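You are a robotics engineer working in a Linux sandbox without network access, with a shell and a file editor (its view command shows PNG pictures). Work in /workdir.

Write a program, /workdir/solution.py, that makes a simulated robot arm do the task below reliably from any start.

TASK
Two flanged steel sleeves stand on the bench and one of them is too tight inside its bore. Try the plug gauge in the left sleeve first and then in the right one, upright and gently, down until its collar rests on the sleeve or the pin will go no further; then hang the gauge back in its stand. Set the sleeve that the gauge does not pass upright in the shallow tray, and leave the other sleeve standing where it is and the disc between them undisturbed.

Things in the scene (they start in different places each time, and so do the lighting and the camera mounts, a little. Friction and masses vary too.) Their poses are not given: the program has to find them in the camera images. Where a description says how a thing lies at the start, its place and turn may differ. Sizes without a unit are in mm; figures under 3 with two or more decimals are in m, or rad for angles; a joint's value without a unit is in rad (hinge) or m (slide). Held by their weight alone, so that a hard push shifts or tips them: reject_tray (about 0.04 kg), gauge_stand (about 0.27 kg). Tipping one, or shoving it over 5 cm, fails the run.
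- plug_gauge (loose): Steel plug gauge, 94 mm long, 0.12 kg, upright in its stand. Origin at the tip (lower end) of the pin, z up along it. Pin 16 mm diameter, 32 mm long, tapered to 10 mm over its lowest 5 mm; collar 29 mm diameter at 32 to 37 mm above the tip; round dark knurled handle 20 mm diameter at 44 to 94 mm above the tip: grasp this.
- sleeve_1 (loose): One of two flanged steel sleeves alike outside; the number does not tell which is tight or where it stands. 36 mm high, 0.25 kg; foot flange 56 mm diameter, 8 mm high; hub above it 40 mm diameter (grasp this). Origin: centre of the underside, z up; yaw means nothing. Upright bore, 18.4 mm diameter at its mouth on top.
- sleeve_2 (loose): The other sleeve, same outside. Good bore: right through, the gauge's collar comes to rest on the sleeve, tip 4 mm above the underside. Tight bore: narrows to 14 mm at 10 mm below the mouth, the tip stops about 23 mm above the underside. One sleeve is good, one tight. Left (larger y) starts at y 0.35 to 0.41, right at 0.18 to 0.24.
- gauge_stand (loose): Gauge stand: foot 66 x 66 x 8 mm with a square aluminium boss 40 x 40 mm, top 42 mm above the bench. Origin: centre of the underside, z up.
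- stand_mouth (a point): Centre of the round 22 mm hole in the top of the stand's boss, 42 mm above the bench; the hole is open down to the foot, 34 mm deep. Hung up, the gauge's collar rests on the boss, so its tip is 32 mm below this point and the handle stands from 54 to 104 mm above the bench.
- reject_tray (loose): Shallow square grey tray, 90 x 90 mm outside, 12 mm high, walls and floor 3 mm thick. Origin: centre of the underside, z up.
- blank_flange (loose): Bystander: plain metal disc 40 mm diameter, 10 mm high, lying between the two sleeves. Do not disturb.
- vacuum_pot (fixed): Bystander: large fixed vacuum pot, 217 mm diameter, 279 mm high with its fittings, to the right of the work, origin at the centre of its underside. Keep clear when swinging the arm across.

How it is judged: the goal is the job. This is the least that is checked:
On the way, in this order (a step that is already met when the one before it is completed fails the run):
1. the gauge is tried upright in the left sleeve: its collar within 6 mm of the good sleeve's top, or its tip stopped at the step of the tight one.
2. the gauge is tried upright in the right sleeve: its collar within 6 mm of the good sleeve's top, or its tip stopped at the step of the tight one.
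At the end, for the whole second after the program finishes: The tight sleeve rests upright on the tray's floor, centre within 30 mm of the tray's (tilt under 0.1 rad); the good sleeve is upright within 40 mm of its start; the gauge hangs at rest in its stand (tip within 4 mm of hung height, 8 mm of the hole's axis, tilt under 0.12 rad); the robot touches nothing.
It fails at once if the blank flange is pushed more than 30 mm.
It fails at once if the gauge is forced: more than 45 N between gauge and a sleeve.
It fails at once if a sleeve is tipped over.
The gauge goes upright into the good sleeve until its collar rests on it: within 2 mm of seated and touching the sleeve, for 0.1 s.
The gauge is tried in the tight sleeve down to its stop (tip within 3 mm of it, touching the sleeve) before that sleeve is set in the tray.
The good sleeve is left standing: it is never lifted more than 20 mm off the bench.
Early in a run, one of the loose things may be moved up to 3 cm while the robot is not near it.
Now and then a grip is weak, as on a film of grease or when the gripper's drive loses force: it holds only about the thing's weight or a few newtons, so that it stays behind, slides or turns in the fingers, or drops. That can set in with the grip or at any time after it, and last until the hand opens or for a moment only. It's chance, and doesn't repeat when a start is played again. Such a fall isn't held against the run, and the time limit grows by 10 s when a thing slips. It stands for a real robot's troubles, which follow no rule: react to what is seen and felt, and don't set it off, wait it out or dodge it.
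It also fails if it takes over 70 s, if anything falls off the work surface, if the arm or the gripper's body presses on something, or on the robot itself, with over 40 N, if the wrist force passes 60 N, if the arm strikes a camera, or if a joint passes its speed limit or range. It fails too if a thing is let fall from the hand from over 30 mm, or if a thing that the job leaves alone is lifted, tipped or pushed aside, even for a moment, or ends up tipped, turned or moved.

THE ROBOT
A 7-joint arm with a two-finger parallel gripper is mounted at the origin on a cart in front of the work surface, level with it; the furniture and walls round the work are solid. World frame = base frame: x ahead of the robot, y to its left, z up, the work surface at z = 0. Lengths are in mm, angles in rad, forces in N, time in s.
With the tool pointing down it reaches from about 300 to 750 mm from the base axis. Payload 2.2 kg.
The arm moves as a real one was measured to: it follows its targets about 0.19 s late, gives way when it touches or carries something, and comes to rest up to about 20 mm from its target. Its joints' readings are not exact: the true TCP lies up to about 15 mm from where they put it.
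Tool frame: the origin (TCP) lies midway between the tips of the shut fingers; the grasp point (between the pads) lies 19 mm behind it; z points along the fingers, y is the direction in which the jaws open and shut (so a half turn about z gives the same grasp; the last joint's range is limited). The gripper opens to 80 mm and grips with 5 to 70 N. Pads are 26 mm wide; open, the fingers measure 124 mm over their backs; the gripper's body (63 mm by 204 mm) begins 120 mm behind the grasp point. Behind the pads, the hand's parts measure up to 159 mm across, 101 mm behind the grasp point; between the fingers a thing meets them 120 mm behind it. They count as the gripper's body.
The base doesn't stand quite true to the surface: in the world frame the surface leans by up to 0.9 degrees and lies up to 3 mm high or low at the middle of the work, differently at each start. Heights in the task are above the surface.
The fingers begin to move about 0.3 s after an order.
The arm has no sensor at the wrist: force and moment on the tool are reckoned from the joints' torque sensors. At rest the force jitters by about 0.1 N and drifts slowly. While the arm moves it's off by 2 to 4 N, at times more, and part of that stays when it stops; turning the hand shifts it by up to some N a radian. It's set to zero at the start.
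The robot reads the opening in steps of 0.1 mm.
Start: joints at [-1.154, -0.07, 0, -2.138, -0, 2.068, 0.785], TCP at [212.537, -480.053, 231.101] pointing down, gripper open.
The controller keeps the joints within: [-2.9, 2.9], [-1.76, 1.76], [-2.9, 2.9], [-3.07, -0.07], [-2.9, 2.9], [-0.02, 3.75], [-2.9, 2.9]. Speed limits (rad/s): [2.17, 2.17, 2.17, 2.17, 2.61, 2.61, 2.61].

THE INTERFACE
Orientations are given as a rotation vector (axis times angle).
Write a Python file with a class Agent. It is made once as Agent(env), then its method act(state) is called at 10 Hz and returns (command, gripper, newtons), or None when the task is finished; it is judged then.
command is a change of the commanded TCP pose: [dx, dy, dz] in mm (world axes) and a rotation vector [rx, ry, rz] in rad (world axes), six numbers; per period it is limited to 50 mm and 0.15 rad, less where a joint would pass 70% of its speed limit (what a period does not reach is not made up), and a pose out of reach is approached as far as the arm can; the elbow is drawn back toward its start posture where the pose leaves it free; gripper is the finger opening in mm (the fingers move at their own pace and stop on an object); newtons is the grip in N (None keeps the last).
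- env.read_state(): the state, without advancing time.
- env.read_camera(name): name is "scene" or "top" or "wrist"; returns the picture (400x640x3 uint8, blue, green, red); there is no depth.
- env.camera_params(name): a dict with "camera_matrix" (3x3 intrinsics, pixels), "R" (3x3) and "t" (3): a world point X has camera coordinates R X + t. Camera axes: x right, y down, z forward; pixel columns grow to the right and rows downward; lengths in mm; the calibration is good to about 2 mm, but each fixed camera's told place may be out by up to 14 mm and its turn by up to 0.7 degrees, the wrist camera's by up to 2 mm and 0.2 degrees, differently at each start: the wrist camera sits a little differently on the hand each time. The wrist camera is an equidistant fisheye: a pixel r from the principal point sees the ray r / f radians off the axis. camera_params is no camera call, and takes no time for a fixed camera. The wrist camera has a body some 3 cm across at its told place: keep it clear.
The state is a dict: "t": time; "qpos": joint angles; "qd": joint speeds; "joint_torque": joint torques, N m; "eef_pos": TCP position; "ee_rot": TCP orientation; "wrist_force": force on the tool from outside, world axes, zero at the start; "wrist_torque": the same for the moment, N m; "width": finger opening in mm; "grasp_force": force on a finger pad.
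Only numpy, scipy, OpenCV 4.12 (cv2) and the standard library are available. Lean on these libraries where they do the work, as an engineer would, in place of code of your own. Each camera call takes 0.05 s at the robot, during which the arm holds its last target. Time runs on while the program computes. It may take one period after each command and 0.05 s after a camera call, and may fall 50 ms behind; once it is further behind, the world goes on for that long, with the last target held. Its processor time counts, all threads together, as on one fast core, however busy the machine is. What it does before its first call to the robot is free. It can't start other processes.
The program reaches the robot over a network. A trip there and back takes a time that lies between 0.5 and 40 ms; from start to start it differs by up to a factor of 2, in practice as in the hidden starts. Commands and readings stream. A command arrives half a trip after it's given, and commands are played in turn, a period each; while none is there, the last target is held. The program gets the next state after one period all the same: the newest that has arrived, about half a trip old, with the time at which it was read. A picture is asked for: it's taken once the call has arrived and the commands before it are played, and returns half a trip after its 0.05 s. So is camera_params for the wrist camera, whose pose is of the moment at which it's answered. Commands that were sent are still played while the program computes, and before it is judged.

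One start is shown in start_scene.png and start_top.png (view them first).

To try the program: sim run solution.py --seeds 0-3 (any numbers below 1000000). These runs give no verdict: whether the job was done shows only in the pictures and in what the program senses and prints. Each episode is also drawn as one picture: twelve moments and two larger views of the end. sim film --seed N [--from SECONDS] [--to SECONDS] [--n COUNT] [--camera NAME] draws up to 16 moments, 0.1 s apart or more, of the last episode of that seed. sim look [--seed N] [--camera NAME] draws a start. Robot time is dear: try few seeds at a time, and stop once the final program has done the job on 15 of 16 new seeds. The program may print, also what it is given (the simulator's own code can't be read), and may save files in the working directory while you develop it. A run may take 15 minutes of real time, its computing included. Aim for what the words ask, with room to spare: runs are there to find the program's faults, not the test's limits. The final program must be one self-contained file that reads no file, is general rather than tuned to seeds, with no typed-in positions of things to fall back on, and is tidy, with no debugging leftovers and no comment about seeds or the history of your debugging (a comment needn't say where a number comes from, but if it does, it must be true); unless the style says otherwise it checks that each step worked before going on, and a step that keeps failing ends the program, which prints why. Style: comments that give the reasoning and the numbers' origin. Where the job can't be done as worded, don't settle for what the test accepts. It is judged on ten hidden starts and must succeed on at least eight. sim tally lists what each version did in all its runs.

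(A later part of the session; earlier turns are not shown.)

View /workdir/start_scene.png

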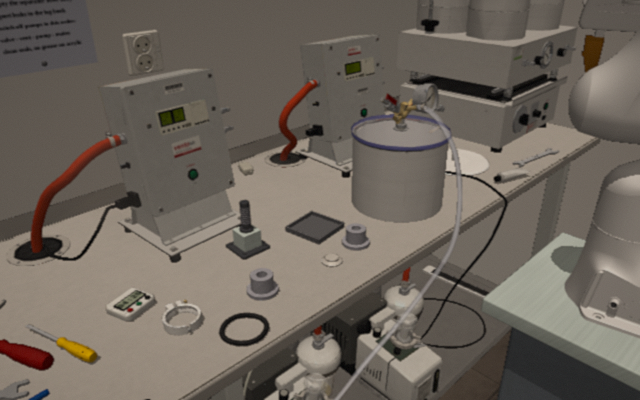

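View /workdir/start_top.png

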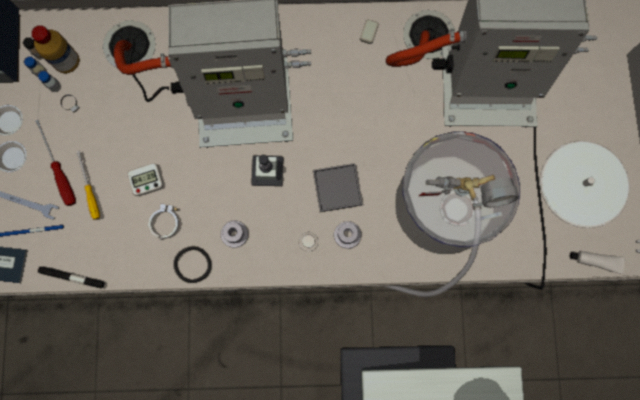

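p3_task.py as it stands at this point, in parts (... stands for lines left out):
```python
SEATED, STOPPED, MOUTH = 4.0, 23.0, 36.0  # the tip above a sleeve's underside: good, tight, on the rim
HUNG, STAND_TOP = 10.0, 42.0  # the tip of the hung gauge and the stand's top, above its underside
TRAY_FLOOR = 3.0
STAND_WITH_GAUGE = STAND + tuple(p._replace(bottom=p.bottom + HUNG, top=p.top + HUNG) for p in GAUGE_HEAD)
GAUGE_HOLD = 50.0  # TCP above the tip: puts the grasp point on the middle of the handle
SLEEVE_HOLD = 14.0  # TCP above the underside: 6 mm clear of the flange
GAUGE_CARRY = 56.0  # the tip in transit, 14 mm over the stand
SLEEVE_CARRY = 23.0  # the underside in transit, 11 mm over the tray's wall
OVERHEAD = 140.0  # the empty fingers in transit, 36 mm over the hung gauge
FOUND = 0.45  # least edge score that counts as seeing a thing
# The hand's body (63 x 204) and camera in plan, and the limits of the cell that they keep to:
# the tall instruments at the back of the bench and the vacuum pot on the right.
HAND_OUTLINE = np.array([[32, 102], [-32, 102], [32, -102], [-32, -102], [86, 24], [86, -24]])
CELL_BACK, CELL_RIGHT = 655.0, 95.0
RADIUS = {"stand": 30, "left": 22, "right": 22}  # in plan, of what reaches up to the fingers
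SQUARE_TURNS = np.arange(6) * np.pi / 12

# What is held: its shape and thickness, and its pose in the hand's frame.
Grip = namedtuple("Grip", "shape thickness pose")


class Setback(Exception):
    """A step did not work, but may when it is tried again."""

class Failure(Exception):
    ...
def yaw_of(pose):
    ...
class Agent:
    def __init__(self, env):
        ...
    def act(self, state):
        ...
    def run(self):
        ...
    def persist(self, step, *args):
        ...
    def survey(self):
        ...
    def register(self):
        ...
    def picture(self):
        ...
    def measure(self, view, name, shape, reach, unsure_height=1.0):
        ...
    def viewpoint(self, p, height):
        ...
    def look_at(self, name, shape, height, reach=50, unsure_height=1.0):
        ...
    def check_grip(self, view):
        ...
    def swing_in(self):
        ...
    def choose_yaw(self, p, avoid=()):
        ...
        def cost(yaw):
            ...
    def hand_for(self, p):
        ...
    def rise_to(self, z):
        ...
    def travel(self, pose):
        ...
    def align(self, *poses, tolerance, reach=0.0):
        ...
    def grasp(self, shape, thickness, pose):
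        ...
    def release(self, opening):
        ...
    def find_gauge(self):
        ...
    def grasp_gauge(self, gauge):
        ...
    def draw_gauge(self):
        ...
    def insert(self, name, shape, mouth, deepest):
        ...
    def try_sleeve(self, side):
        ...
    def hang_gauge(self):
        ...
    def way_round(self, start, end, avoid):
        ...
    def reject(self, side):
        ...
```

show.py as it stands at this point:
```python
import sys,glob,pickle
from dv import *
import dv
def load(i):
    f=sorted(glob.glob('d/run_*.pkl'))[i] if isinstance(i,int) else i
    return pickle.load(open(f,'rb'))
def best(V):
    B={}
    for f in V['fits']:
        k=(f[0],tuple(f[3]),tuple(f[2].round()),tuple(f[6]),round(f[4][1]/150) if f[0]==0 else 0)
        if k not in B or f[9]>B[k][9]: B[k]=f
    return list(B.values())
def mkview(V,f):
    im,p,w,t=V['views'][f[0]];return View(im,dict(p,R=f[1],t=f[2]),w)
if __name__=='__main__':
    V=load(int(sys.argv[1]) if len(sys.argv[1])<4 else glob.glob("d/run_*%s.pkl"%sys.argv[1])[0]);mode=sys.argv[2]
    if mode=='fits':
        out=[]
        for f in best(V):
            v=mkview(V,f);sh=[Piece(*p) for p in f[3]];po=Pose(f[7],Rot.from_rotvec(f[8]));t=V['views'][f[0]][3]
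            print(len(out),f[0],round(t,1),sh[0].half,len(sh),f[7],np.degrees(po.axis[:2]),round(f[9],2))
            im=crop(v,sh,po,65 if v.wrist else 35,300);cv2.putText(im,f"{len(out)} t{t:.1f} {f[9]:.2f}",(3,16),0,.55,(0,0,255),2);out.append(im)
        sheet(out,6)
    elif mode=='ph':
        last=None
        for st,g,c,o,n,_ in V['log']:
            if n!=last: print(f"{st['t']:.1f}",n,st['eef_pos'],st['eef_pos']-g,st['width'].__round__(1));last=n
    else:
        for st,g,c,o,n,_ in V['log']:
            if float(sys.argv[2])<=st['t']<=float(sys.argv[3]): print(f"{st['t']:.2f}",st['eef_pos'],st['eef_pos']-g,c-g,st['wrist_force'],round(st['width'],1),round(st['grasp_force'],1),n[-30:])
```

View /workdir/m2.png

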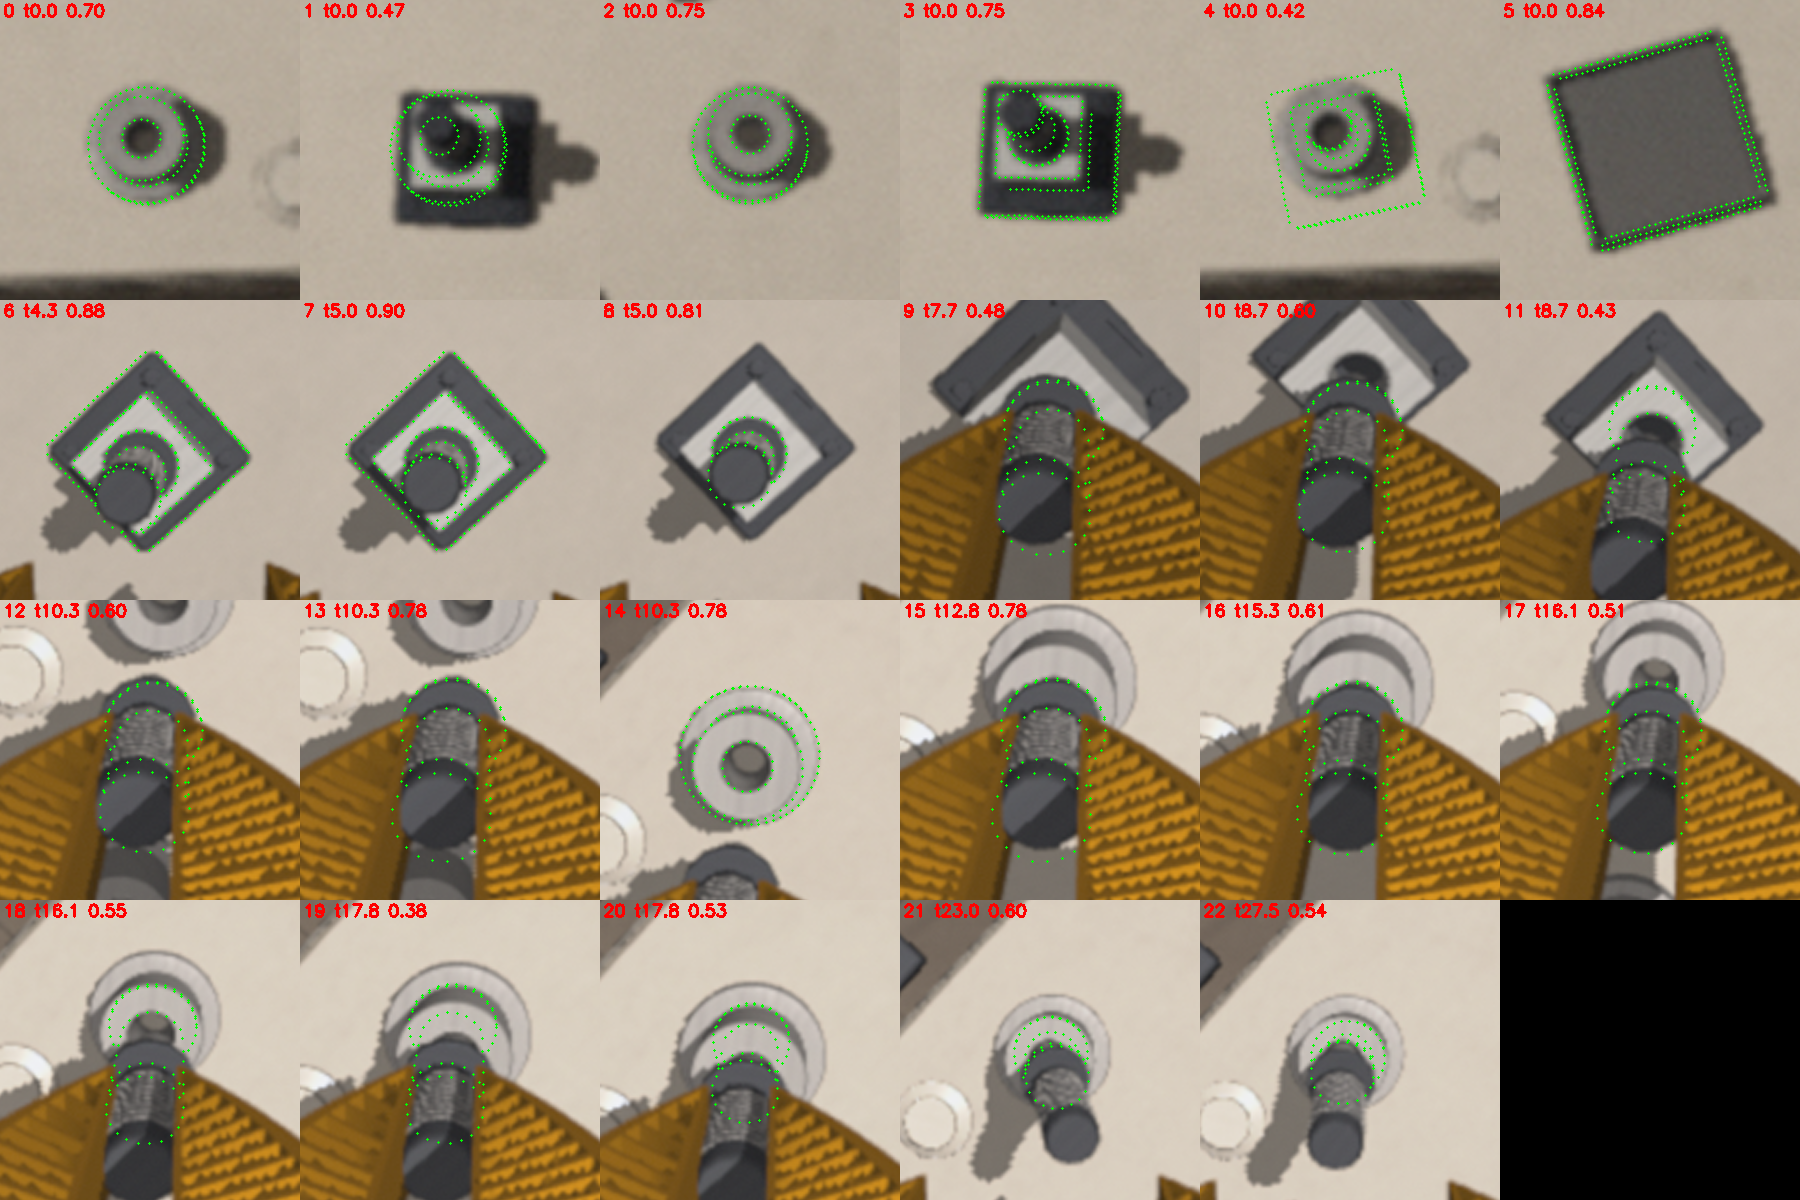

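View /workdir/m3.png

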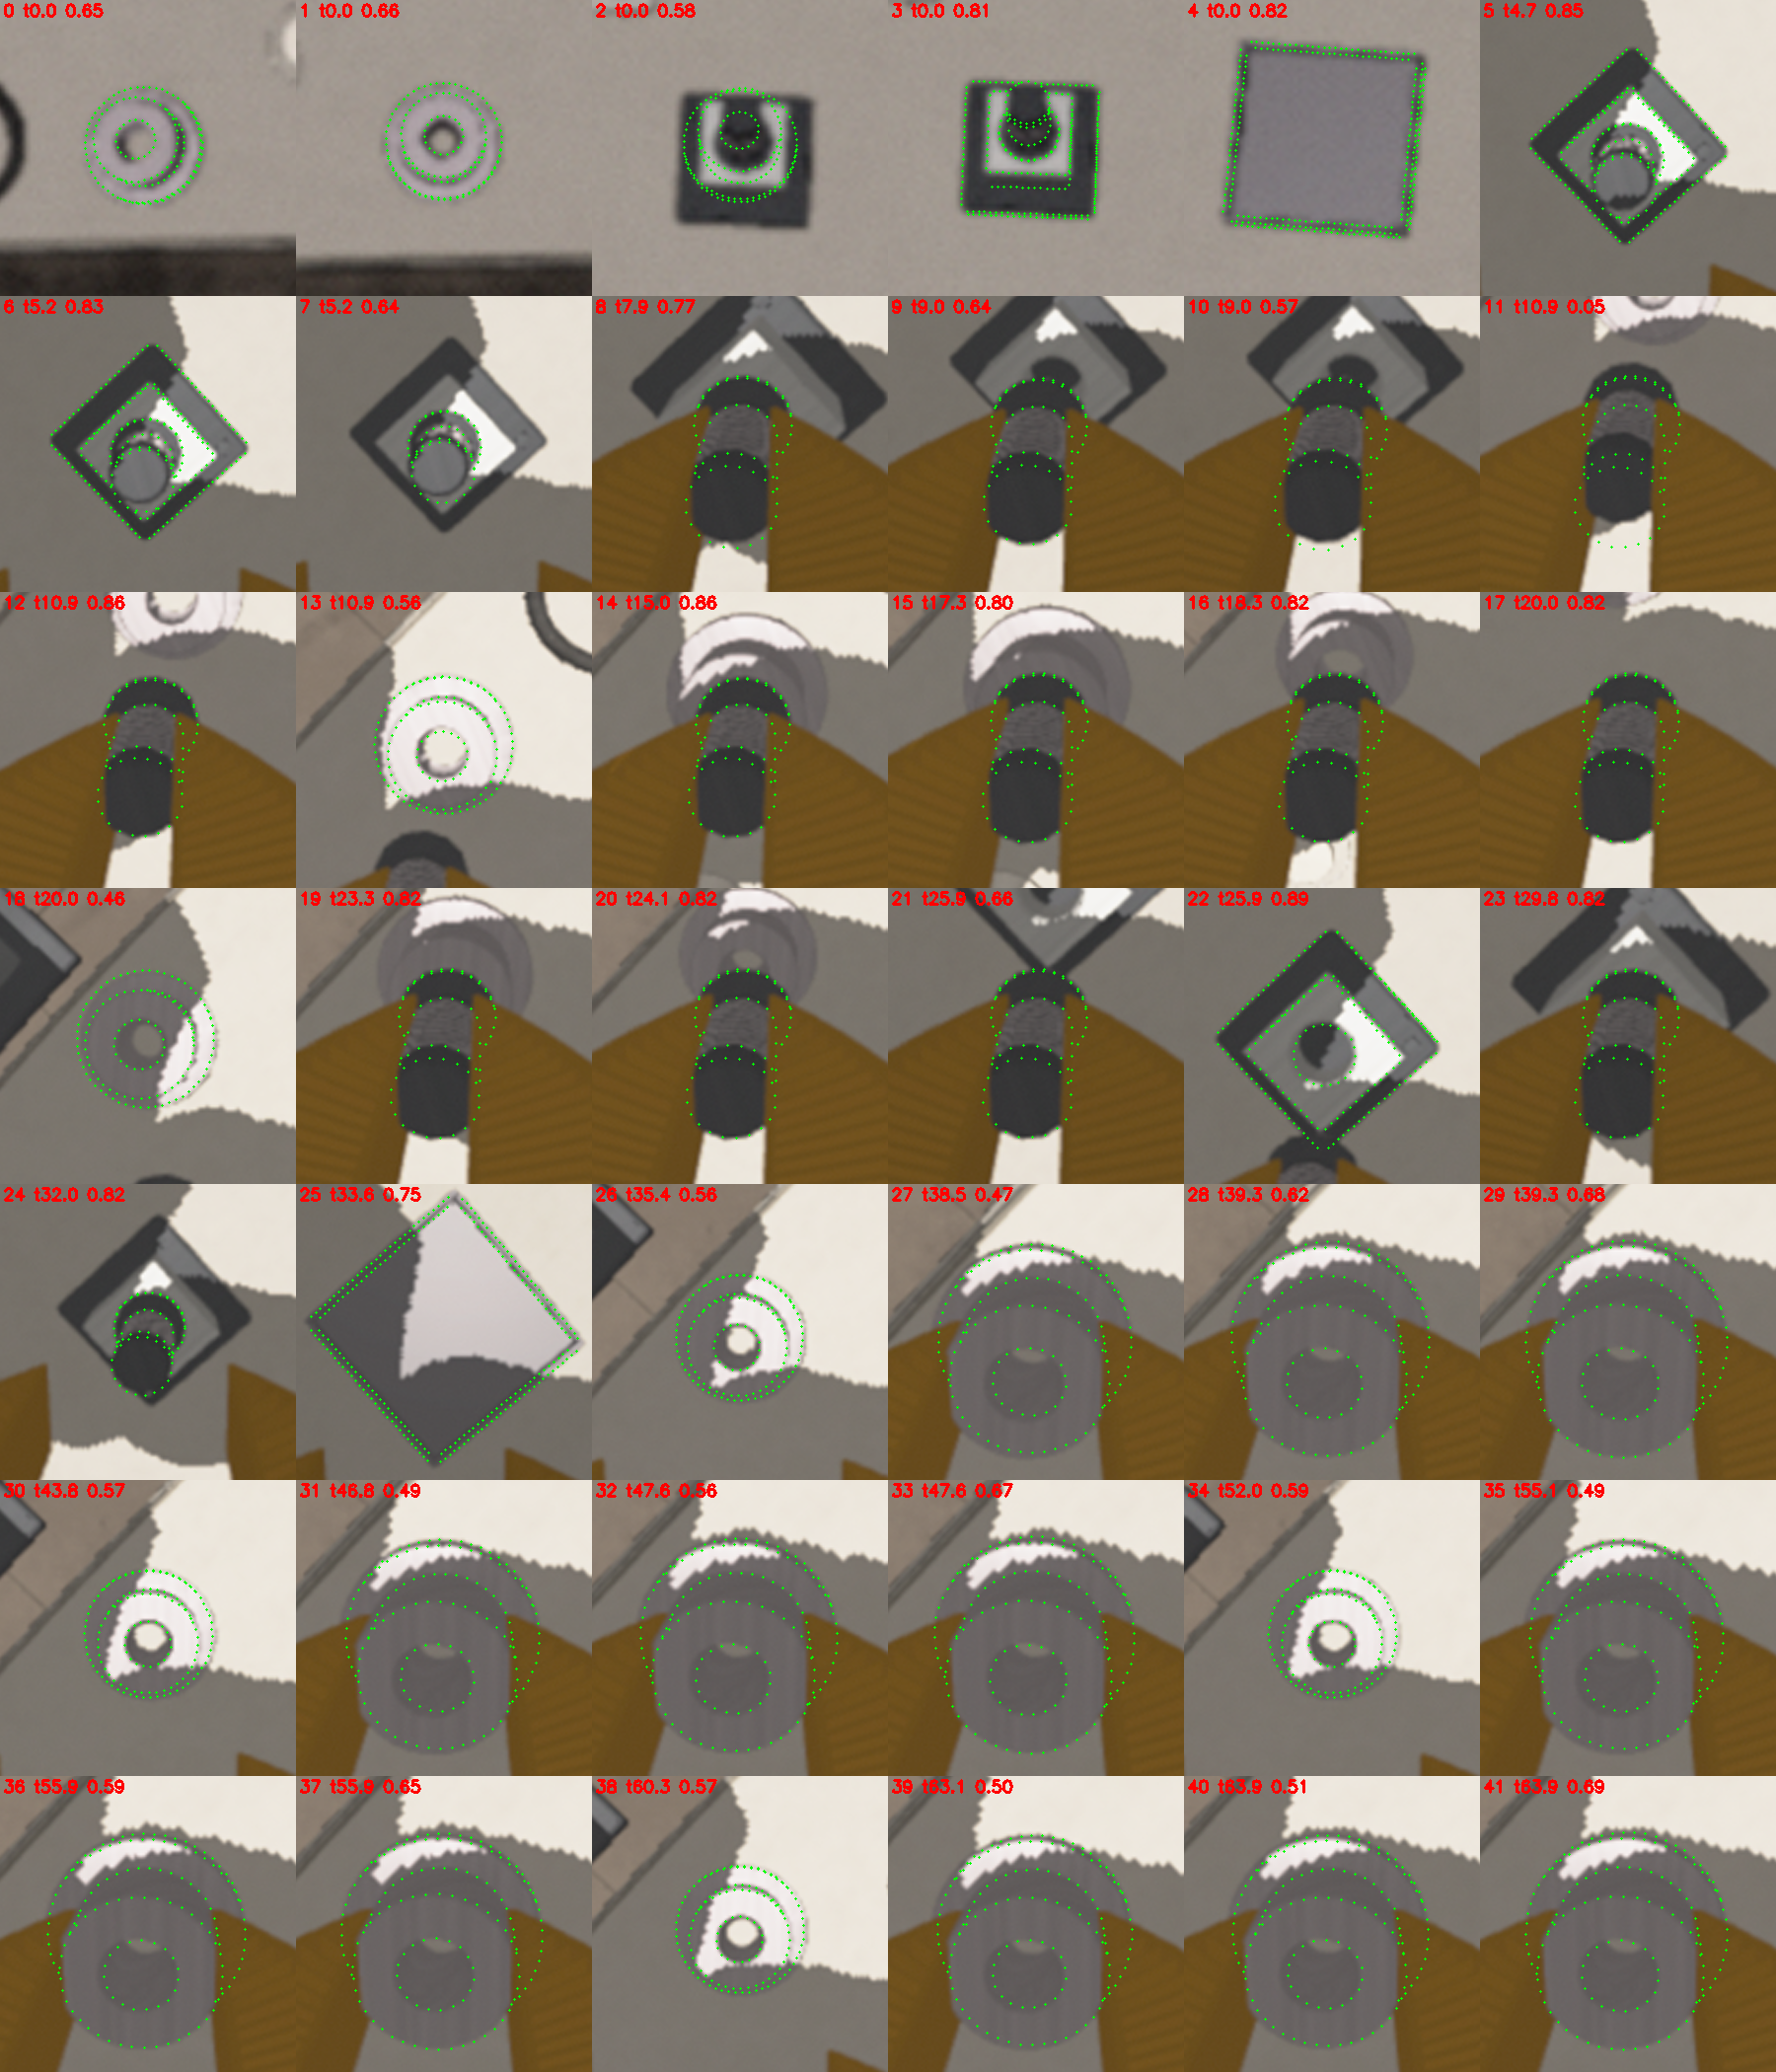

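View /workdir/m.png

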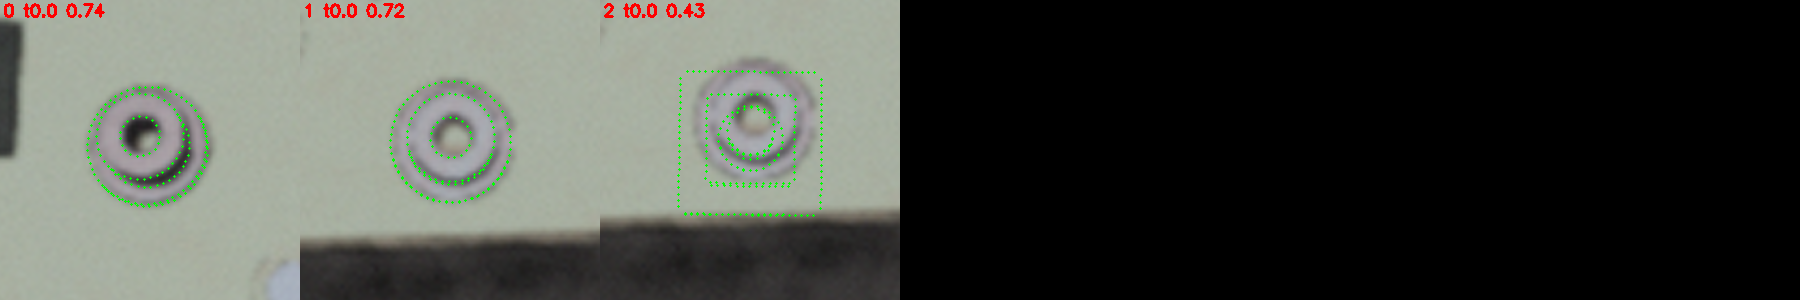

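```bash
cd /workdir; python3 show.py 5469 36.5 44|cut -c1-130; python3 show.py 5469 9 11 | cut -c1-110; cat > t4.py <<'E'
from show import *
V=load('d/run_17992184145.pkl');im,p,w,t=V['views'][0];v=View(im,p,w)
exec(open('p3_task.py').read().split('# What is held')[0])
print(v.find(STAND_WITH_GAUGE,[standing((500,300,0),a) for a in SQUARE_TURNS],(170,250),4,(10,10,0,0,0,.1))[0].p)
for f in sorted(glob.glob('d/run*')):
    V=load(f);print(f)
    for b in best(V):
        if b[0]>0 and b[6][0]==10 and b[3][0][1] in(28,33):
            v=mkview(V,b);sh=[Piece(*p) for p in b[3]];po=Pose(b[7],Rot.from_rotvec(b[8]))
            q,s=v.fit(sh,po,(10,10,10,0,0,.1));print('  ',round(V['views'][b[0]][3],1),sh[0].half,b[7],q.p[2].round(1),round(s,2))
    for st,g,c,o,n,_ in V['log']:
        if 'lower_to_touch/hold' in n and 'lower_to_touch/hold' not in last: print('   touch',round(st['t'],1),st['eef_pos'])
        last=n
E
python3 t4.py
```

```text
36.50 [358.7 224.9  62.3] [-0.6 -2.2 25.1] [ 4.6  2.5 -2.3] [-1.9 -2.6 -1.1] 66.0 0.0 persist/reject/move
36.60 [358.8 225.2  49.2] [-0.5 -1.9 13.9] [ 7.  -3.6  4.6] [-1.  -2.8 -1.7] 66.0 0.0 persist/reject/align/move
36.70 [358.4 225.2  39.4] [-0.9 -1.9  9.1] [ 3.6  8.2 -5.7] [-1.  -2.1 -1.6] 66.0 0.0 persist/reject/align/move
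36.80 [356.9 223.9  34.7] [-2.4 -3.2 11.2] [ 7.9 -3.5  5.7] [-1.2 -3.1 -1.6] 66.0 0.0 persist/reject/align/move
36.90 [359.5 225.6  33.9] [ 0.2 -1.6 17.9] [ 1.4  6.8 -6.1] [-1.6 -3.3 -0.2] 66.0 0.0 persist/reject/align/move
37.00 [360.5 226.1  31.5] [ 1.2 -1.  22.3] [ 6.3 -4.2  3. ] [-1.6 -3.7 -1.3] 66.0 0.0 persist/reject/align/move
37.10 [360.8 226.4  27.5] [ 1.5 -0.7 23.3] [ 3.   8.4 -8.8] [ 0.1 -2.5  0.1] 66.0 0.0 persist/reject/align/move
37.20 [359.2 225.3  20. ] [-0.2 -1.8 17.8] [10.  -0.4  2.4] [-0.9 -2.2 -1.2] 66.0 0.0 persist/reject/align/move
37.30 [359.2 225.6  12.6] [-0.1 -1.6 10.3] [-1.3  7.3 -4.2] [-0.5 -2.3  0.5] 66.0 0.0 rsist/reject/align/settle/hold
37.40 [358.5 225.4   5. ] [-0.8 -1.8  2.8] [ 5.7 -2.7  8.1] [-1.1 -2.9 -0.9] 66.0 0.2 rsist/reject/align/settle/hold
37.50 [358.  225.3   1.8] [-1.3 -1.8 -0.4] [ 1.7  8.5 -0.9] [ 0.3 -2.1 -0.3] 66.0 0.3 rsist/reject/align/settle/hold
37.60 [358.3 225.6   1.6] [-1.  -1.6 -0.6] [ 4.3 -3.7  8.7] [-0.4 -2.9 -0.6] 66.0 0.0 rsist/reject/align/settle/hold
37.70 [359.8 226.6   2.2] [ 0.5 -0.5 -0. ] [-2.5  6.2 -1.6] [-0.7 -3.3 -1.3] 66.0 0.0 rsist/reject/align/settle/hold
37.80 [360.3 227.    2.5] [ 1.  -0.2  0.2] [0.6 1.2 3.2] [-1.4 -3.4 -1. ] 66.0 0.0 /reject/grasp/set_fingers/hold
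37.90 [360.1 227.    2.4] [ 0.8 -0.1  0.1] [1.3 0.8 3.5] [-1.2 -3.2 -1.2] 66.0 0.0 /reject/grasp/set_fingers/hold
38.00 [359.9 227.2   2.4] [0.6 0.  0.1] [1.1 1.  3.4] [-1.4 -3.3 -1.2] 66.0 0.0 /reject/grasp/set_fingers/hold
38.10 [359.9 227.1   2.3] [0.6 0.  0.1] [0.9 0.9 3.4] [-1.6 -3.1 -1.3] 66.0 0.0 /reject/grasp/set_fingers/hold
38.20 [359.9 227.2   2.4] [0.6 0.  0.1] [0.8 1.  3.3] [-1.4 -3.4 -1.1] 60.6 0.0 /reject/grasp/set_fingers/hold
38.30 [359.9 227.1   2.3] [ 0.6 -0.   0.1] [0.1 0.7 3. ] [-0.5 -2.7  1.2] 51.2 8.8 /reject/grasp/set_fingers/hold
38.40 [360.5 227.6   3. ] [1.2 0.4 0.8] [-0.4  0.4  1.5] [-2.4 -4.4  5.1] 41.4 7.4 /reject/grasp/set_fingers/hold
38.50 [360.9 227.8   3.7] [1.6 0.7 1.4] [-0.4  0.4  1.2] [-1.2 -3.6 -2.5] 36.4 40.8 /reject/grasp/set_fingers/hold
38.60 [360.9 227.8   3.7] [ 1.6  0.6 -1. ] [-7.1 -3.   6.1] [-1.1 -3.5 -2.4] 36.4 40.8 persist/reject/rise_to/move
38.76 [360.8 227.8   3.6] [ 1.5  0.6 -6.7] [-8.5 -3.3  5.8] [-0.9 -3.7 -2.3] 36.4 40.8 persist/reject/rise_to/move
38.86 [360.7 227.7   3.6] [  1.4   0.5 -13.5] [-8.5 -3.   5.9] [-0.7 -3.6 -1.8] 36.5 40.8 persist/reject/rise_to/move
38.96 [358.9 226.5   4. ] [ -0.4  -0.7 -18.9] [-6.5 -1.6  7.9] [-1.3 -2.5 -4.3] 36.4 40.7 persist/reject/rise_to/move
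39.06 [356.4 224.8   5.5] [ -2.9  -2.3 -19.7] [-3.7 -0.4 10.6] [-1.2 -3.  -4.2] 36.4 40.7 persist/reject/rise_to/move
39.16 [356.3 224.6  10.1] [ -3.   -2.5 -15.1] [0.4 1.6 8.5] [-1.  -2.9 -4. ] 36.4 40.7 persist/reject/hold
39.26 [357.9 225.5  16.8] [-1.4 -1.6 -8.4] [-1.   1.   7.4] [-1.1 -2.8 -3.5] 36.4 40.7 persist/reject/hold
39.36 [360.7 227.1  22.9] [ 1.4 -0.   0.1] [ 2.   2.3 -1. ] [-0.4 -1.4 -3. ] 36.4 40.8 persist/reject/lower_to_touch
39.67 [361.6 227.6  25.1] [2.3 0.5 4.6] [ 2.9  2.9 -1. ] [-1.1 -1.9 -3.2] 36.4 40.7 persist/reject/lower_to_touch
39.77 [360.6 227.1  24.3] [ 1.3 -0.1  6.3] [ 4.2  3.9 -0.9] [-1.2 -2.3 -2.7] 36.4 40.7 persist/reject/lower_to_touch
39.88 [359.  226.1  22. ] [-0.3 -1.1  6.3] [ 5.5  4.8 -0.9] [-1.5 -2.4 -3. ] 36.4 40.7 persist/reject/lower_to_touch
39.98 [357.6 225.2  19. ] [-1.7 -1.9  5.7] [ 6.4  5.3 -0.9] [-1.9 -3.1 -2.8] 36.4 40.7 persist/reject/lower_to_touch
40.08 [357.7 225.4  16.1] [-1.6 -1.8  5.2] [ 6.6  5.3 -0.9] [-1.7 -2.6 -3.3] 36.4 40.7 persist/reject/lower_to_touch
40.17 [358.4 225.9  13.4] [-0.9 -1.2  4.9] [ 6.4  5.3 -0.9] [-2.2 -3.1 -3.6] 36.4 40.7 persist/reject/lower_to_touch
40.27 [358.6 226.2  10.6] [-0.7 -1.   4.6] [ 7.   5.5 -0.9] [-1.9 -2.8 -3.2] 36.4 40.7 persist/reject/lower_to_touch
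40.38 [358.2 226.    8.1] [-1.1 -1.1  4.4] [ 7.8  5.8 -0.8] [-2.  -3.2 -3.9] 36.4 40.7 persist/reject/lower_to_touch
40.48 [357.9 225.9   5.7] [-1.4 -1.2  4.5] [ 8.2  6.1 -0.8] [-1.8 -3.3 -3.9] 36.4 40.7 persist/reject/lower_to_touch
40.58 [358.  226.1   3.6] [-1.3 -1.1  4.7] [ 8.2  6.  -0.8] [-4.3 -5.1  4.7] 36.5 41.2 persist/reject/lower_to_touch
40.67 [359.3 226.9   3.6] [-0.  -0.2  9. ] [0.9 2.1 3.2] [-2.9 -3.9  0.4] 36.4 40.9 ist/reject/lower_to_touch/hold
40.77 [359.9 227.4   3.5] [0.6 0.3 8.9] [1.  2.1 3.1] [-3.6 -3.8  2.3] 36.5 41.0 ist/reject/lower_to_touch/hold
40.88 [359.9 227.4   3.4] [0.6 0.2 8.8] [0.9 2.1 3.2] [-3.6 -3.8  2.6] 36.5 41.0 ist/reject/lower_to_touch/hold
40.98 [359.9 227.4   3.4] [0. 0. 0.] [0.9 2.2 3.2] [-3.5 -3.7  2.7] 36.5 41.0 eject/release/set_fingers/hold
41.08 [359.9 227.4   3.4] [-0.  0. -0.] [1.  2.1 3.2] [-3.7 -3.8  2.8] 36.5 41.0 eject/release/set_fingers/hold
41.17 [360.  227.4   3.5] [0.1 0.1 0.1] [0.8 2.  3.1] [-3.5 -3.7  0.8] 36.5 40.9 eject/release/set_fingers/hold
41.27 [360.  227.4   3.5] [0.2 0.1 0.1] [0.8 2.  3.2] [-3.4 -3.5  0.1] 36.5 40.9 eject/release/set_fingers/hold
41.38 [360.3 227.7   3.8] [0.5 0.3 0.4] [0.1 1.6 2.2] [-3.9 -4.2  5.2] 42.0 3.1 eject/release/set_fingers/hold
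41.48 [360.7 227.9   4.6] [0.8 0.5 1.2] [0.  1.5 1.7] [-3.  -3.7  1.4] 51.4 1.2 eject/release/set_fingers/hold
41.58 [360.7 227.9   4.7] [0.8 0.5 1.2] [0.  1.6 1.4] [-3.  -3.7  1.6] 61.3 1.3 eject/release/set_fingers/hold
41.67 [360.7 227.9   4.7] [0.8 0.5 1.2] [-0.   1.5  1.2] [-3.1 -3.8  1.5] 65.5 1.4 eject/release/set_fingers/hold
41.77 [360.7 227.9   4.7] [ 0.8  0.5 -0.7] [-5.2 -1.2  6.4] [-3.3 -3.8  1.6] 65.9 1.4 ct/look_at/travel/rise_to/move
41.88 [360.7 227.8   4.7] [ 0.8  0.5 -6.1] [-7.4 -1.7  6. ] [-3.1 -3.8  1.8] 65.9 1.4 ct/look_at/travel/rise_to/move
41.98 [359.9 227.3   4.8] [  0.   -0.  -14.1] [-7.3 -1.5  5.6] [-1.9 -3.1  1.2] 66.0 1.2 ct/look_at/travel/rise_to/move
42.08 [358.7 226.7   6.6] [ -1.2  -0.7 -22.7] [-6.2 -0.8  5.9] [-1.2 -3.1 -2.5] 66.0 0.4 ct/look_at/travel/rise_to/move
42.17 [357.2 225.9   9.7] [ -2.7  -1.5 -31.7] [-5.5 -0.3  7.5] [-1.7 -3.4 -2.4] 66.0 0.2 ct/look_at/travel/rise_to/move
42.27 [357.1 225.8  15.6] [ -2.8  -1.5 -38.7] [-4.8  0.4  8.6] [-2.3 -3.5 -3.3] 66.0 0.1 ct/look_at/travel/rise_to/move
42.38 [357.2 225.8  24.8] [ -2.7  -1.6 -42.6] [-0.7  3.2  9.4] [-1.3 -2.1 -2.6] 66.0 0.0 ct/look_at/travel/rise_to/move
42.48 [357.6 225.9  37.5] [ -2.3  -1.5 -42.8] [-0.3  3.4  8.6] [-2.1 -2.4 -3.3] 66.0 0.0 ct/look_at/travel/rise_to/move
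42.58 [359.  226.7  52.6] [ -0.9  -0.6 -39.7] [-2.1  2.7  7. ] [-1.2 -2.1 -2. ] 66.0 0.0 ct/look_at/travel/rise_to/move
42.67 [361.4 228.3  68.1] [  1.5   0.9 -34.7] [-3.6  1.6  6. ] [-1.9 -2.  -1. ] 66.0 0.0 ct/look_at/travel/rise_to/move
42.77 [362.4 229.1  81.5] [  2.5   1.7 -29.4] [-3.5  1.   6.3] [-1.2 -2.  -1.3] 66.0 0.0 ct/look_at/travel/rise_to/move
42.88 [361.5 228.6  92.5] [  1.6   1.2 -23.9] [-2.5  1.   7.4] [-1.5 -3.1 -2.3] 66.0 0.0 ct/look_at/travel/rise_to/move
42.98 [360.1 227.6 101.7] [  0.3   0.3 -16.6] [-1.8  0.8  8. ] [-1.8 -3.1 -2.1] 66.0 0.0 ct/look_at/travel/rise_to/move
43.08 [359.5 227.1 109.9] [-2.6  1.9 -8.4] [ 8.5 -0.   0.3] [-1.9 -2.7 -2.2] 66.0 0.0 ist/reject/look_at/travel/move
43.17 [359.8 227.2 116.3] [-7.9  7.1 -2. ] [ 7.2 -1.  -0.2] [-2.  -2.6 -0.9] 66.0 0.0 ist/reject/look_at/travel/move
43.27 [361.8 227.4 119. ] [-12.4  13.5   0.8] [ 3.9 -2.1  0.3] [-2.1 -2.1  0.1] 66.0 0.0 ist/reject/look_at/travel/move
43.38 [364.3 225.  118.9] [-15.4  16.2   0.7] [ 4.2 -1.7  0.4] [-2.5 -2.5 -0.7] 66.0 0.0 ist/reject/look_at/travel/move
43.48 [367.9 220.6 118.1] [-14.1  13.9  -0.2] [ 6.1 -1.9  0.9] [-2.3 -2.3 -0.8] 66.0 0.0 ist/reject/look_at/travel/move
43.58 [372.8 215.2 117.4] [-9.1  8.6 -0.9] [1.  0.4 3.7] [-2.1 -2.3 -0.9] 66.0 0.0 ist/reject/look_at/settle/hold
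43.67 [378.  210.4 117.2] [-3.9  3.8 -1. ] [ 0.8 -0.1  3.7] [-2.2 -3.2 -1.8] 66.0 0.0 ist/reject/look_at/settle/hold
43.77 [380.6 207.9 117.4] [-1.3  1.3 -0.9] [ 1.9 -0.   3.2] [-2.6 -3.  -1.5] 66.0 0.0 ist/reject/look_at/settle/hold
43.88 [380.8 207.7 117.4] [ 0.3 -1.2  0.1] [ 1.8  7.1 -2.2] [-3.1 -2.7 -2. ] 66.0 0.0 persist/reject/move
9.01 [557.6 234.5 101.5] [-0.3  0.1 -1. ] [2.4 1.5 4.5] [-1.5 -2.3 -2.7] 17.1 39.9 _sleeve/insert/draw_gauge/h
9.11 [558.3 234.  103.4] [ 2.9 -2.3  0.9] [-1.5  3.3  7.3] [-1.4 -1.6 -2.6] 17.1 39.9 eve/insert/look_at/trave
9.41 [558.4 233.8 103.3] [ 9.6 -8.2  0.7] [-1.2  2.2  7. ] [-1.9 -1.9 -3.3] 17.1 39.9 eve/insert/look_at/trave
9.51 [557.8 234.7 103.1] [ 19.2 -15.9   0.6] [-0.3  0.7  7.2] [-1.  -2.5 -2.6] 17.1 39.9 eve/insert/look_at/tr
9.61 [555.  237.8 102.3] [ 29.4 -23.7  -0.3] [ 0.1 -0.5  8. ] [-1.  -2.9 -2.5] 17.1 39.9 eve/insert/look_at/tr
9.71 [549.3 243.5 101.1] [ 39.  -30.8  -1.4] [-0.6 -0.7  8.7] [-1.  -3.3 -1.9] 17.1 39.9 eve/insert/look_at/tr
9.81 [540.8 251.8 100.4] [ 47.  -36.5  -2.1] [-1.5 -0.6  9. ] [-0.5 -3.  -2.8] 17.1 39.9 eve/insert/look_at/tr
9.91 [529.  262.5 100.4] [ 52.5 -40.4  -2.1] [-1.7 -0.8  8.7] [-0.8 -3.6 -2.4] 17.1 39.9 eve/insert/look_at/tr
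10.01 [513.7 275.9 101.2] [ 54.6 -41.5  -1.3] [-1.2 -1.6  8.2] [-0.6 -3.  -1.7] 17.1 39.9 eve/insert/look_at/t
10.11 [496.1 291.3 102.1] [ 53.6 -40.2  -0.4] [-0.3 -2.6  7.6] [-0.8 -2.5 -2.9] 17.1 39.9 eve/insert/look_at/t
10.21 [477.4 306.7 102.8] [ 50.1 -37.5   0.3] [ 0.5 -2.8  7.5] [-1.6 -3.3 -2.8] 17.1 39.9 eve/insert/look_at/t
10.31 [459.2 320.9 102.9] [ 45.  -34.2   0.4] [ 0.7 -2.1  7.4] [-2.  -3.2 -3. ] 16.1 40.6 eve/insert/look_at/t
10.41 [442.4 333.8 102.8] [ 38.4 -29.9   0.3] [ 0.3 -1.1  7.5] [-2.3 -2.  -3.8] 17.7 10.8 eve/insert/look_at/t
10.51 [427.4 345.4 102.7] [ 30.  -23.9   0.2] [-0.2 -0.1  7.6] [-2.8 -2.5 -1.9] 15.7 40.0 eve/insert/look_at/t
10.61 [414.4 355.8 102.7] [ 19.4 -15.6   0.2] [-1.3  0.7  7.6] [-1.8 -2.1 -2.9] 15.7 40.0 eve/insert/look_at/t
10.71 [404.1 364.2 102.9] [ 9.  -7.2  0.4] [1.5 0.3 5.5] [-1.5 -3.  -3.4] 15.7 40.0 eve/insert/look_at/settle/
10.81 [397.2 369.4 103.1] [ 2.2 -1.9  0.7] [2.  1.4 5. ] [-1.8 -2.9 -3. ] 15.7 40.0 eve/insert/look_at/settle/
10.91 [394.9 371.5 103.2] [-0.1  0.1  0.7] [0.8 1.  5. ] [-1.7 -2.4 -2.3] 15.7 40.0 eve/insert/look_at/settle/
[510.4 479.7   0. ]
d/run_17992176091.pkl
   5.9 33 [603.4 191.4   1.8] 1.9 0.89
   11.7 28 [448.5 418.1  -2. ] -2.4 0.74
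   12.9 28 [448.4 417.6  -3.7] -4.0 0.78
   20.1 28 [491.2 190.8  -0.1] -0.2 0.75
   27.4 33 [602.8 191.6   3.1] 3.1 0.89
   37.4 28 [448.5 415.9  -2.4] -2.1 0.66
   39.2 28 [444.6 418.6   6.6] 7.0 0.65
   touch 16.9 [447.9 419.1  74.5]
   touch 24.0 [493.2 190.7  54.6]
   touch 32.1 [601.5 191.9  60.9]
   touch 45.5 [553.  384.7  24.7]
d/run_17992184145.pkl
d/run_17992184872.pkl
   4.3 33 [571.9 369.3  -1.7] -1.7 0.85
   5.5 33 [572.3 367.3  -2.6] -2.6 0.83
   6.2 33 [571.2 369.6  -2.1] -1.6 0.85
   10.9 28 [470.  418.4  -1.1] 3.6 0.72
   17.4 28 [410.9 172.1  -1. ] 3.2 0.78
   23.1 33 [570.9 367.9  -1.7] -1.4 0.91
   32.8 28 [407.9 172.8  -1.1] 5.7 0.66
   41.7 28 [554.1 258.4  -2.9] -3.3 0.83
   touch 14.2 [470.3 420.4  52.6]
   touch 20.1 [412.1 174.7  70.2]
   touch 27.5 [570.1 369.   57.6]
   touch 39.4 [556.  261.1  15.1]
d/run_17992184939.pkl
   4.3 33 [506.  391.2   3.7] 3.7 0.88
   5.0 33 [504.8 391.3   3.4] 2.4 0.9
   10.3 28 [393.2 307.9   4.2] 7.1 0.79
   touch 12.6 [397.  304.3  71.9]
d/run_17992185469.pkl
   4.7 33 [558.  234.9  -2.3] -2.3 0.85
   5.2 33 [558.2 234.3  -2.2] -2.1 0.83
   10.9 28 [375.2 396.4  -2.9] -8.3 0.59
   20.0 28 [360.3 228.   -2.7] -7.2 0.47
   25.9 33 [557.8 234.7  -1.8] -1.3 0.88
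   35.4 28 [359.3 227.1 -11.8] -8.5 0.55
   43.8 28 [364.9 232.4 -11.4] -8.4 0.58
   52.0 28 [370.7 237.5 -11.1] -7.9 0.6
   60.3 28 [376.4 242.6 -10.9] -8.7 0.58
   touch 14.8 [378.6 396.3  55.1]
   touch 23.1 [360.7 230.   62.6]
   touch 29.6 [557.5 236.8  54.7]
   touch 40.7 [359.3 226.9   3.6]
   touch 48.9 [364.8 232.3   3.8]
   touch 57.2 [370.5 237.4   4. ]
   touch 65.3 [376.2 242.5   4.2]
```

```bash
cd /workdir; cat > t5.py <<'E'
from show import *
rows=[]
for f,(x,z) in (('76091',(.1,49.3)),('84872',(-.8,48.8)),('84939',(None,49.1)),('85469',(None,48.9))):
    V=load(glob.glob('d/run_*%s.pkl'%f)[0])
    bs=[b for b in V['fits'] if abs(b[2][2])<250 and abs(b[4][0])<5 and b[3][0][1]<20]
    b=bs[0];print(f,b[4],np.degrees(Rot.from_rotvec(b[5]).apply(UP)))
    v=mkview(V,b);x0=b[4][0] if x is None else x
    # brightness along the centre line, against x offset on each candidate ring
    g=cv2.cvtColor(v.image,cv2.COLOR_BGR2GRAY).astype(np.float32)
    def edge(h,r0):
        rs=r0+np.arange(-4,4.01,.1);P=np.array([[[x0+r,b[7][1]+yy,z-h] for r in rs] for yy in (-1.5,-.5,.5,1.5)]);uv=v.project(P).astype(np.float32)
        p=cv2.remap(cv2.GaussianBlur(g,(0,0),.6),uv[...,0],uv[...,1],cv2.INTER_CUBIC).mean(0);return rs,np.gradient(p)
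    o=[]
    for h,r0,sg in ((37,14.5,1),(48,10,-1),(88,10,1),(94,-10,-1)):
        rs,d=edge(h,r0);o.append(rs[(d*sg).argmax()])
    print('   ',np.array(o));rows.append(crop(v,GAUGE[:1],Pose(b[7]-[0,0,45],Rot.from_rotvec(b[8])),40,480))
sheet(rows,4)
E
python3 t5.py
```

View /workdir/m.png

```text
76091 [ 0.2  0.3 49.3] [ -0.2  -0.4 -57.3]
    [17.9 11.  12.9 -7.5]
84872 [-0.8 -0.  48.8] [  0.1   0.  -57.3]
    [17.  10.8 12.3 -7.6]
84939 [-0.8  0.  49. ] [  0.1  -0.  -57.3]
    [18.2 11.9 13.8 -6. ]
85469 [-0.6 -0.  48.8] [  0.2   0.  -57.3]
    [18.1 13.  13.7 -6. ]
```

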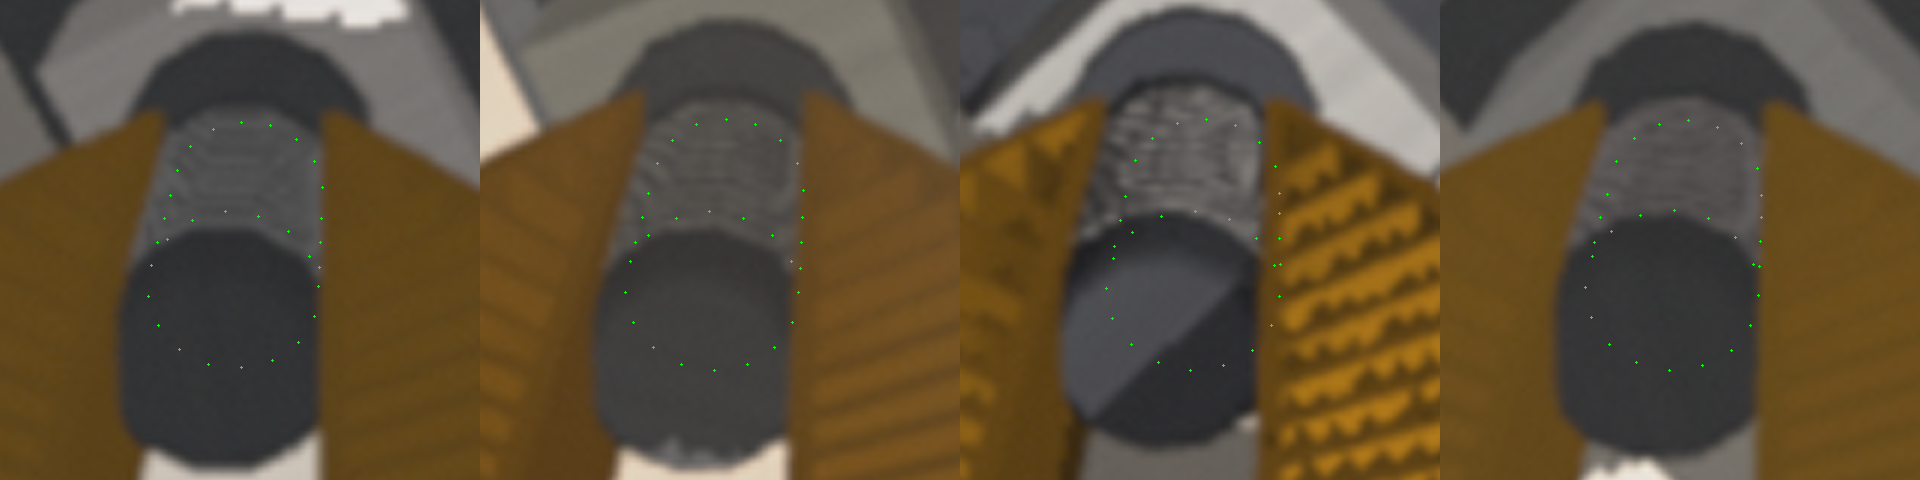

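```bash
cd /workdir; cat > t6.py <<'E'
from show import *
out=[]
for f in ('76091','84872','84939','85469'):
    V=load(glob.glob('d/run_*%s.pkl'%f)[0]);T=np.array([l[0]['t'] for l in V['log']])
    st0=[b for b in best(V) if b[0]>0 and b[3][0][1]==33][0];S=Pose(st0[7],Rot.from_rotvec(st0[8]));print(f,S.p)
    for i,(im,p,w,t) in enumerate(V['views']):
        if not w: continue
        st=V['log'][np.searchsorted(T,t+.01)][0];H=Pose(st['eef_pos'],Rot.from_rotvec(st['ee_rot']))
        if np.linalg.norm((H.p-S.p)[:2])>45: continue
        v=View(im,p,True).seen_from(H.inv());cover=(GAUGE,H*Pose(np.array([2,-1,49.]),Rot.from_rotvec([np.pi,0,0])))
        q,s=v.find(STAND,[S],6,1.5,(5,5,.01,0,0,.05),cover);q2,s2=v.fit(STAND,q,(5,5,10,0,0,.05),cover)
        print('  ',round(t,1),(H.inv()*S).p,'shift in hand',H.R.inv().apply(q.p-S.p),round(s,2),H.R.inv().apply(q2.p-S.p),round(s2,2))
        if len(out)<18: out.append(crop(v,STAND,q,65,300))
sheet(out,6)
E
python3 t6.py
```

```text
76091 [603.4 191.4   1.8]
   5.9 [ 23.5  -8.3 136.7] shift in hand [-0.1 -0.  -0. ] 0.93 [-0.1 -0.  -0.2] 0.93
   8.5 [-0.1  0.2 59.3] shift in hand [ 1.6  1.7 -0. ] 0.9 [ 1.6  1.7 -0. ] 0.9
   9.7 [  1.3   0.1 113. ] shift in hand [ 0.4  0.5 -0. ] 0.91 [ 0.5  0.5 -0.7] 0.9
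   27.4 [ 29.   -1.2 102.4] shift in hand [ 0.5  0.2 -0. ] 0.93 [ 0.6  0.2 -1.2] 0.94
   32.4 [-3.1 -0.4 59.2] shift in hand [2.2 0.9 0.1] 0.89 [ 2.3  0.9 -0.1] 0.89
84872 [571.9 369.3  -1.7]
   4.3 [ -5.   -2.2 137.7] shift in hand [-0.  -0.4  0. ] 0.85 [ 0.1 -0.4 -0.6] 0.86
   5.5 [ 29.2   0.7 138.6] shift in hand [-0.8 -0.9 -0. ] 0.91 [-0.8 -0.9  0.2] 0.91
   6.2 [ 32.    3.4 136.9] shift in hand [-1.1 -1.1  0. ] 0.92 [-1.1 -1.1 -0. ] 0.92
   8.7 [-0.5  0.5 59.3] shift in hand [ 1.3 -0.8 -0. ] 0.93 [ 1.3 -0.8  0.3] 0.93
   9.8 [  1.4   0.5 105. ] shift in hand [ 0.2 -1.1  0. ] 0.89 [ 0.3 -1.1 -0.6] 0.89
   23.1 [ 29.9   0.1 100.6] shift in hand [ 0.5 -2.3  0. ] 0.94 [ 0.4 -2.3  0.1] 0.94
   27.7 [-1.1  0.8 59.3] shift in hand [ 1.8 -2.2 -0. ] 0.92 [ 1.7 -2.2  0.4] 0.92
   29.9 [ -1.5   1.9 141.8] shift in hand [-0.7 -2.7  0. ] 0.89 [-0.5 -2.6 -1.3] 0.88
84939 [506.  391.2   3.7]
   4.3 [ 22.2  -7.4 132.4] shift in hand [-0.6 -0.2  0. ] 0.91 [-0.7 -0.2  0.5] 0.91
   5.0 [ 34.7  -2.2 138.8] shift in hand [-0.8 -0.6  0. ] 0.95 [-1.  -0.4  1.9] 0.95
   7.7 [-0.9  1.5 58.7] shift in hand [ 1.9 -0.  -0. ] 0.94 [ 1.5 -0.1  2.7] 0.94
   8.7 [  1.2  -0.3 105.9] shift in hand [ 0.6  0.2 -0. ] 0.94 [0.3 0.2 2. ] 0.94
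85469 [558.  234.9  -2.3]
   4.7 [ 27.9   7.9 140.5] shift in hand [-1.4 -0.3  0. ] 0.93 [-1.3 -0.3 -0.1] 0.93
   5.2 [ 31.3   3.8 141.3] shift in hand [-1.4 -0.4  0. ] 0.94 [-1.4 -0.4 -0.1] 0.94
   7.9 [ 0.2  1.  59.4] shift in hand [ 0.7  0.9 -0. ] 0.86 [ 0.7  0.9 -0.2] 0.86
   9.0 [  1.    1.8 105.7] shift in hand [-0.5  0.6 -0. ] 0.88 [-0.5  0.6 -0.4] 0.88
   25.9 [ 31.6   1.4 104.7] shift in hand [-0.4 -0.5  0. ] 0.94 [-0.3 -0.5 -0.9] 0.94
   29.8 [-2.1 -1.2 56.9] shift in hand [0.9 0.7 0. ] 0.86 [ 0.9  0.7 -0.2] 0.86
   32.0 [ -3.1  -1.1 141.2] shift in hand [-1.7  0.5 -0. ] 0.9 [-1.5  0.5 -0.6] 0.89
```

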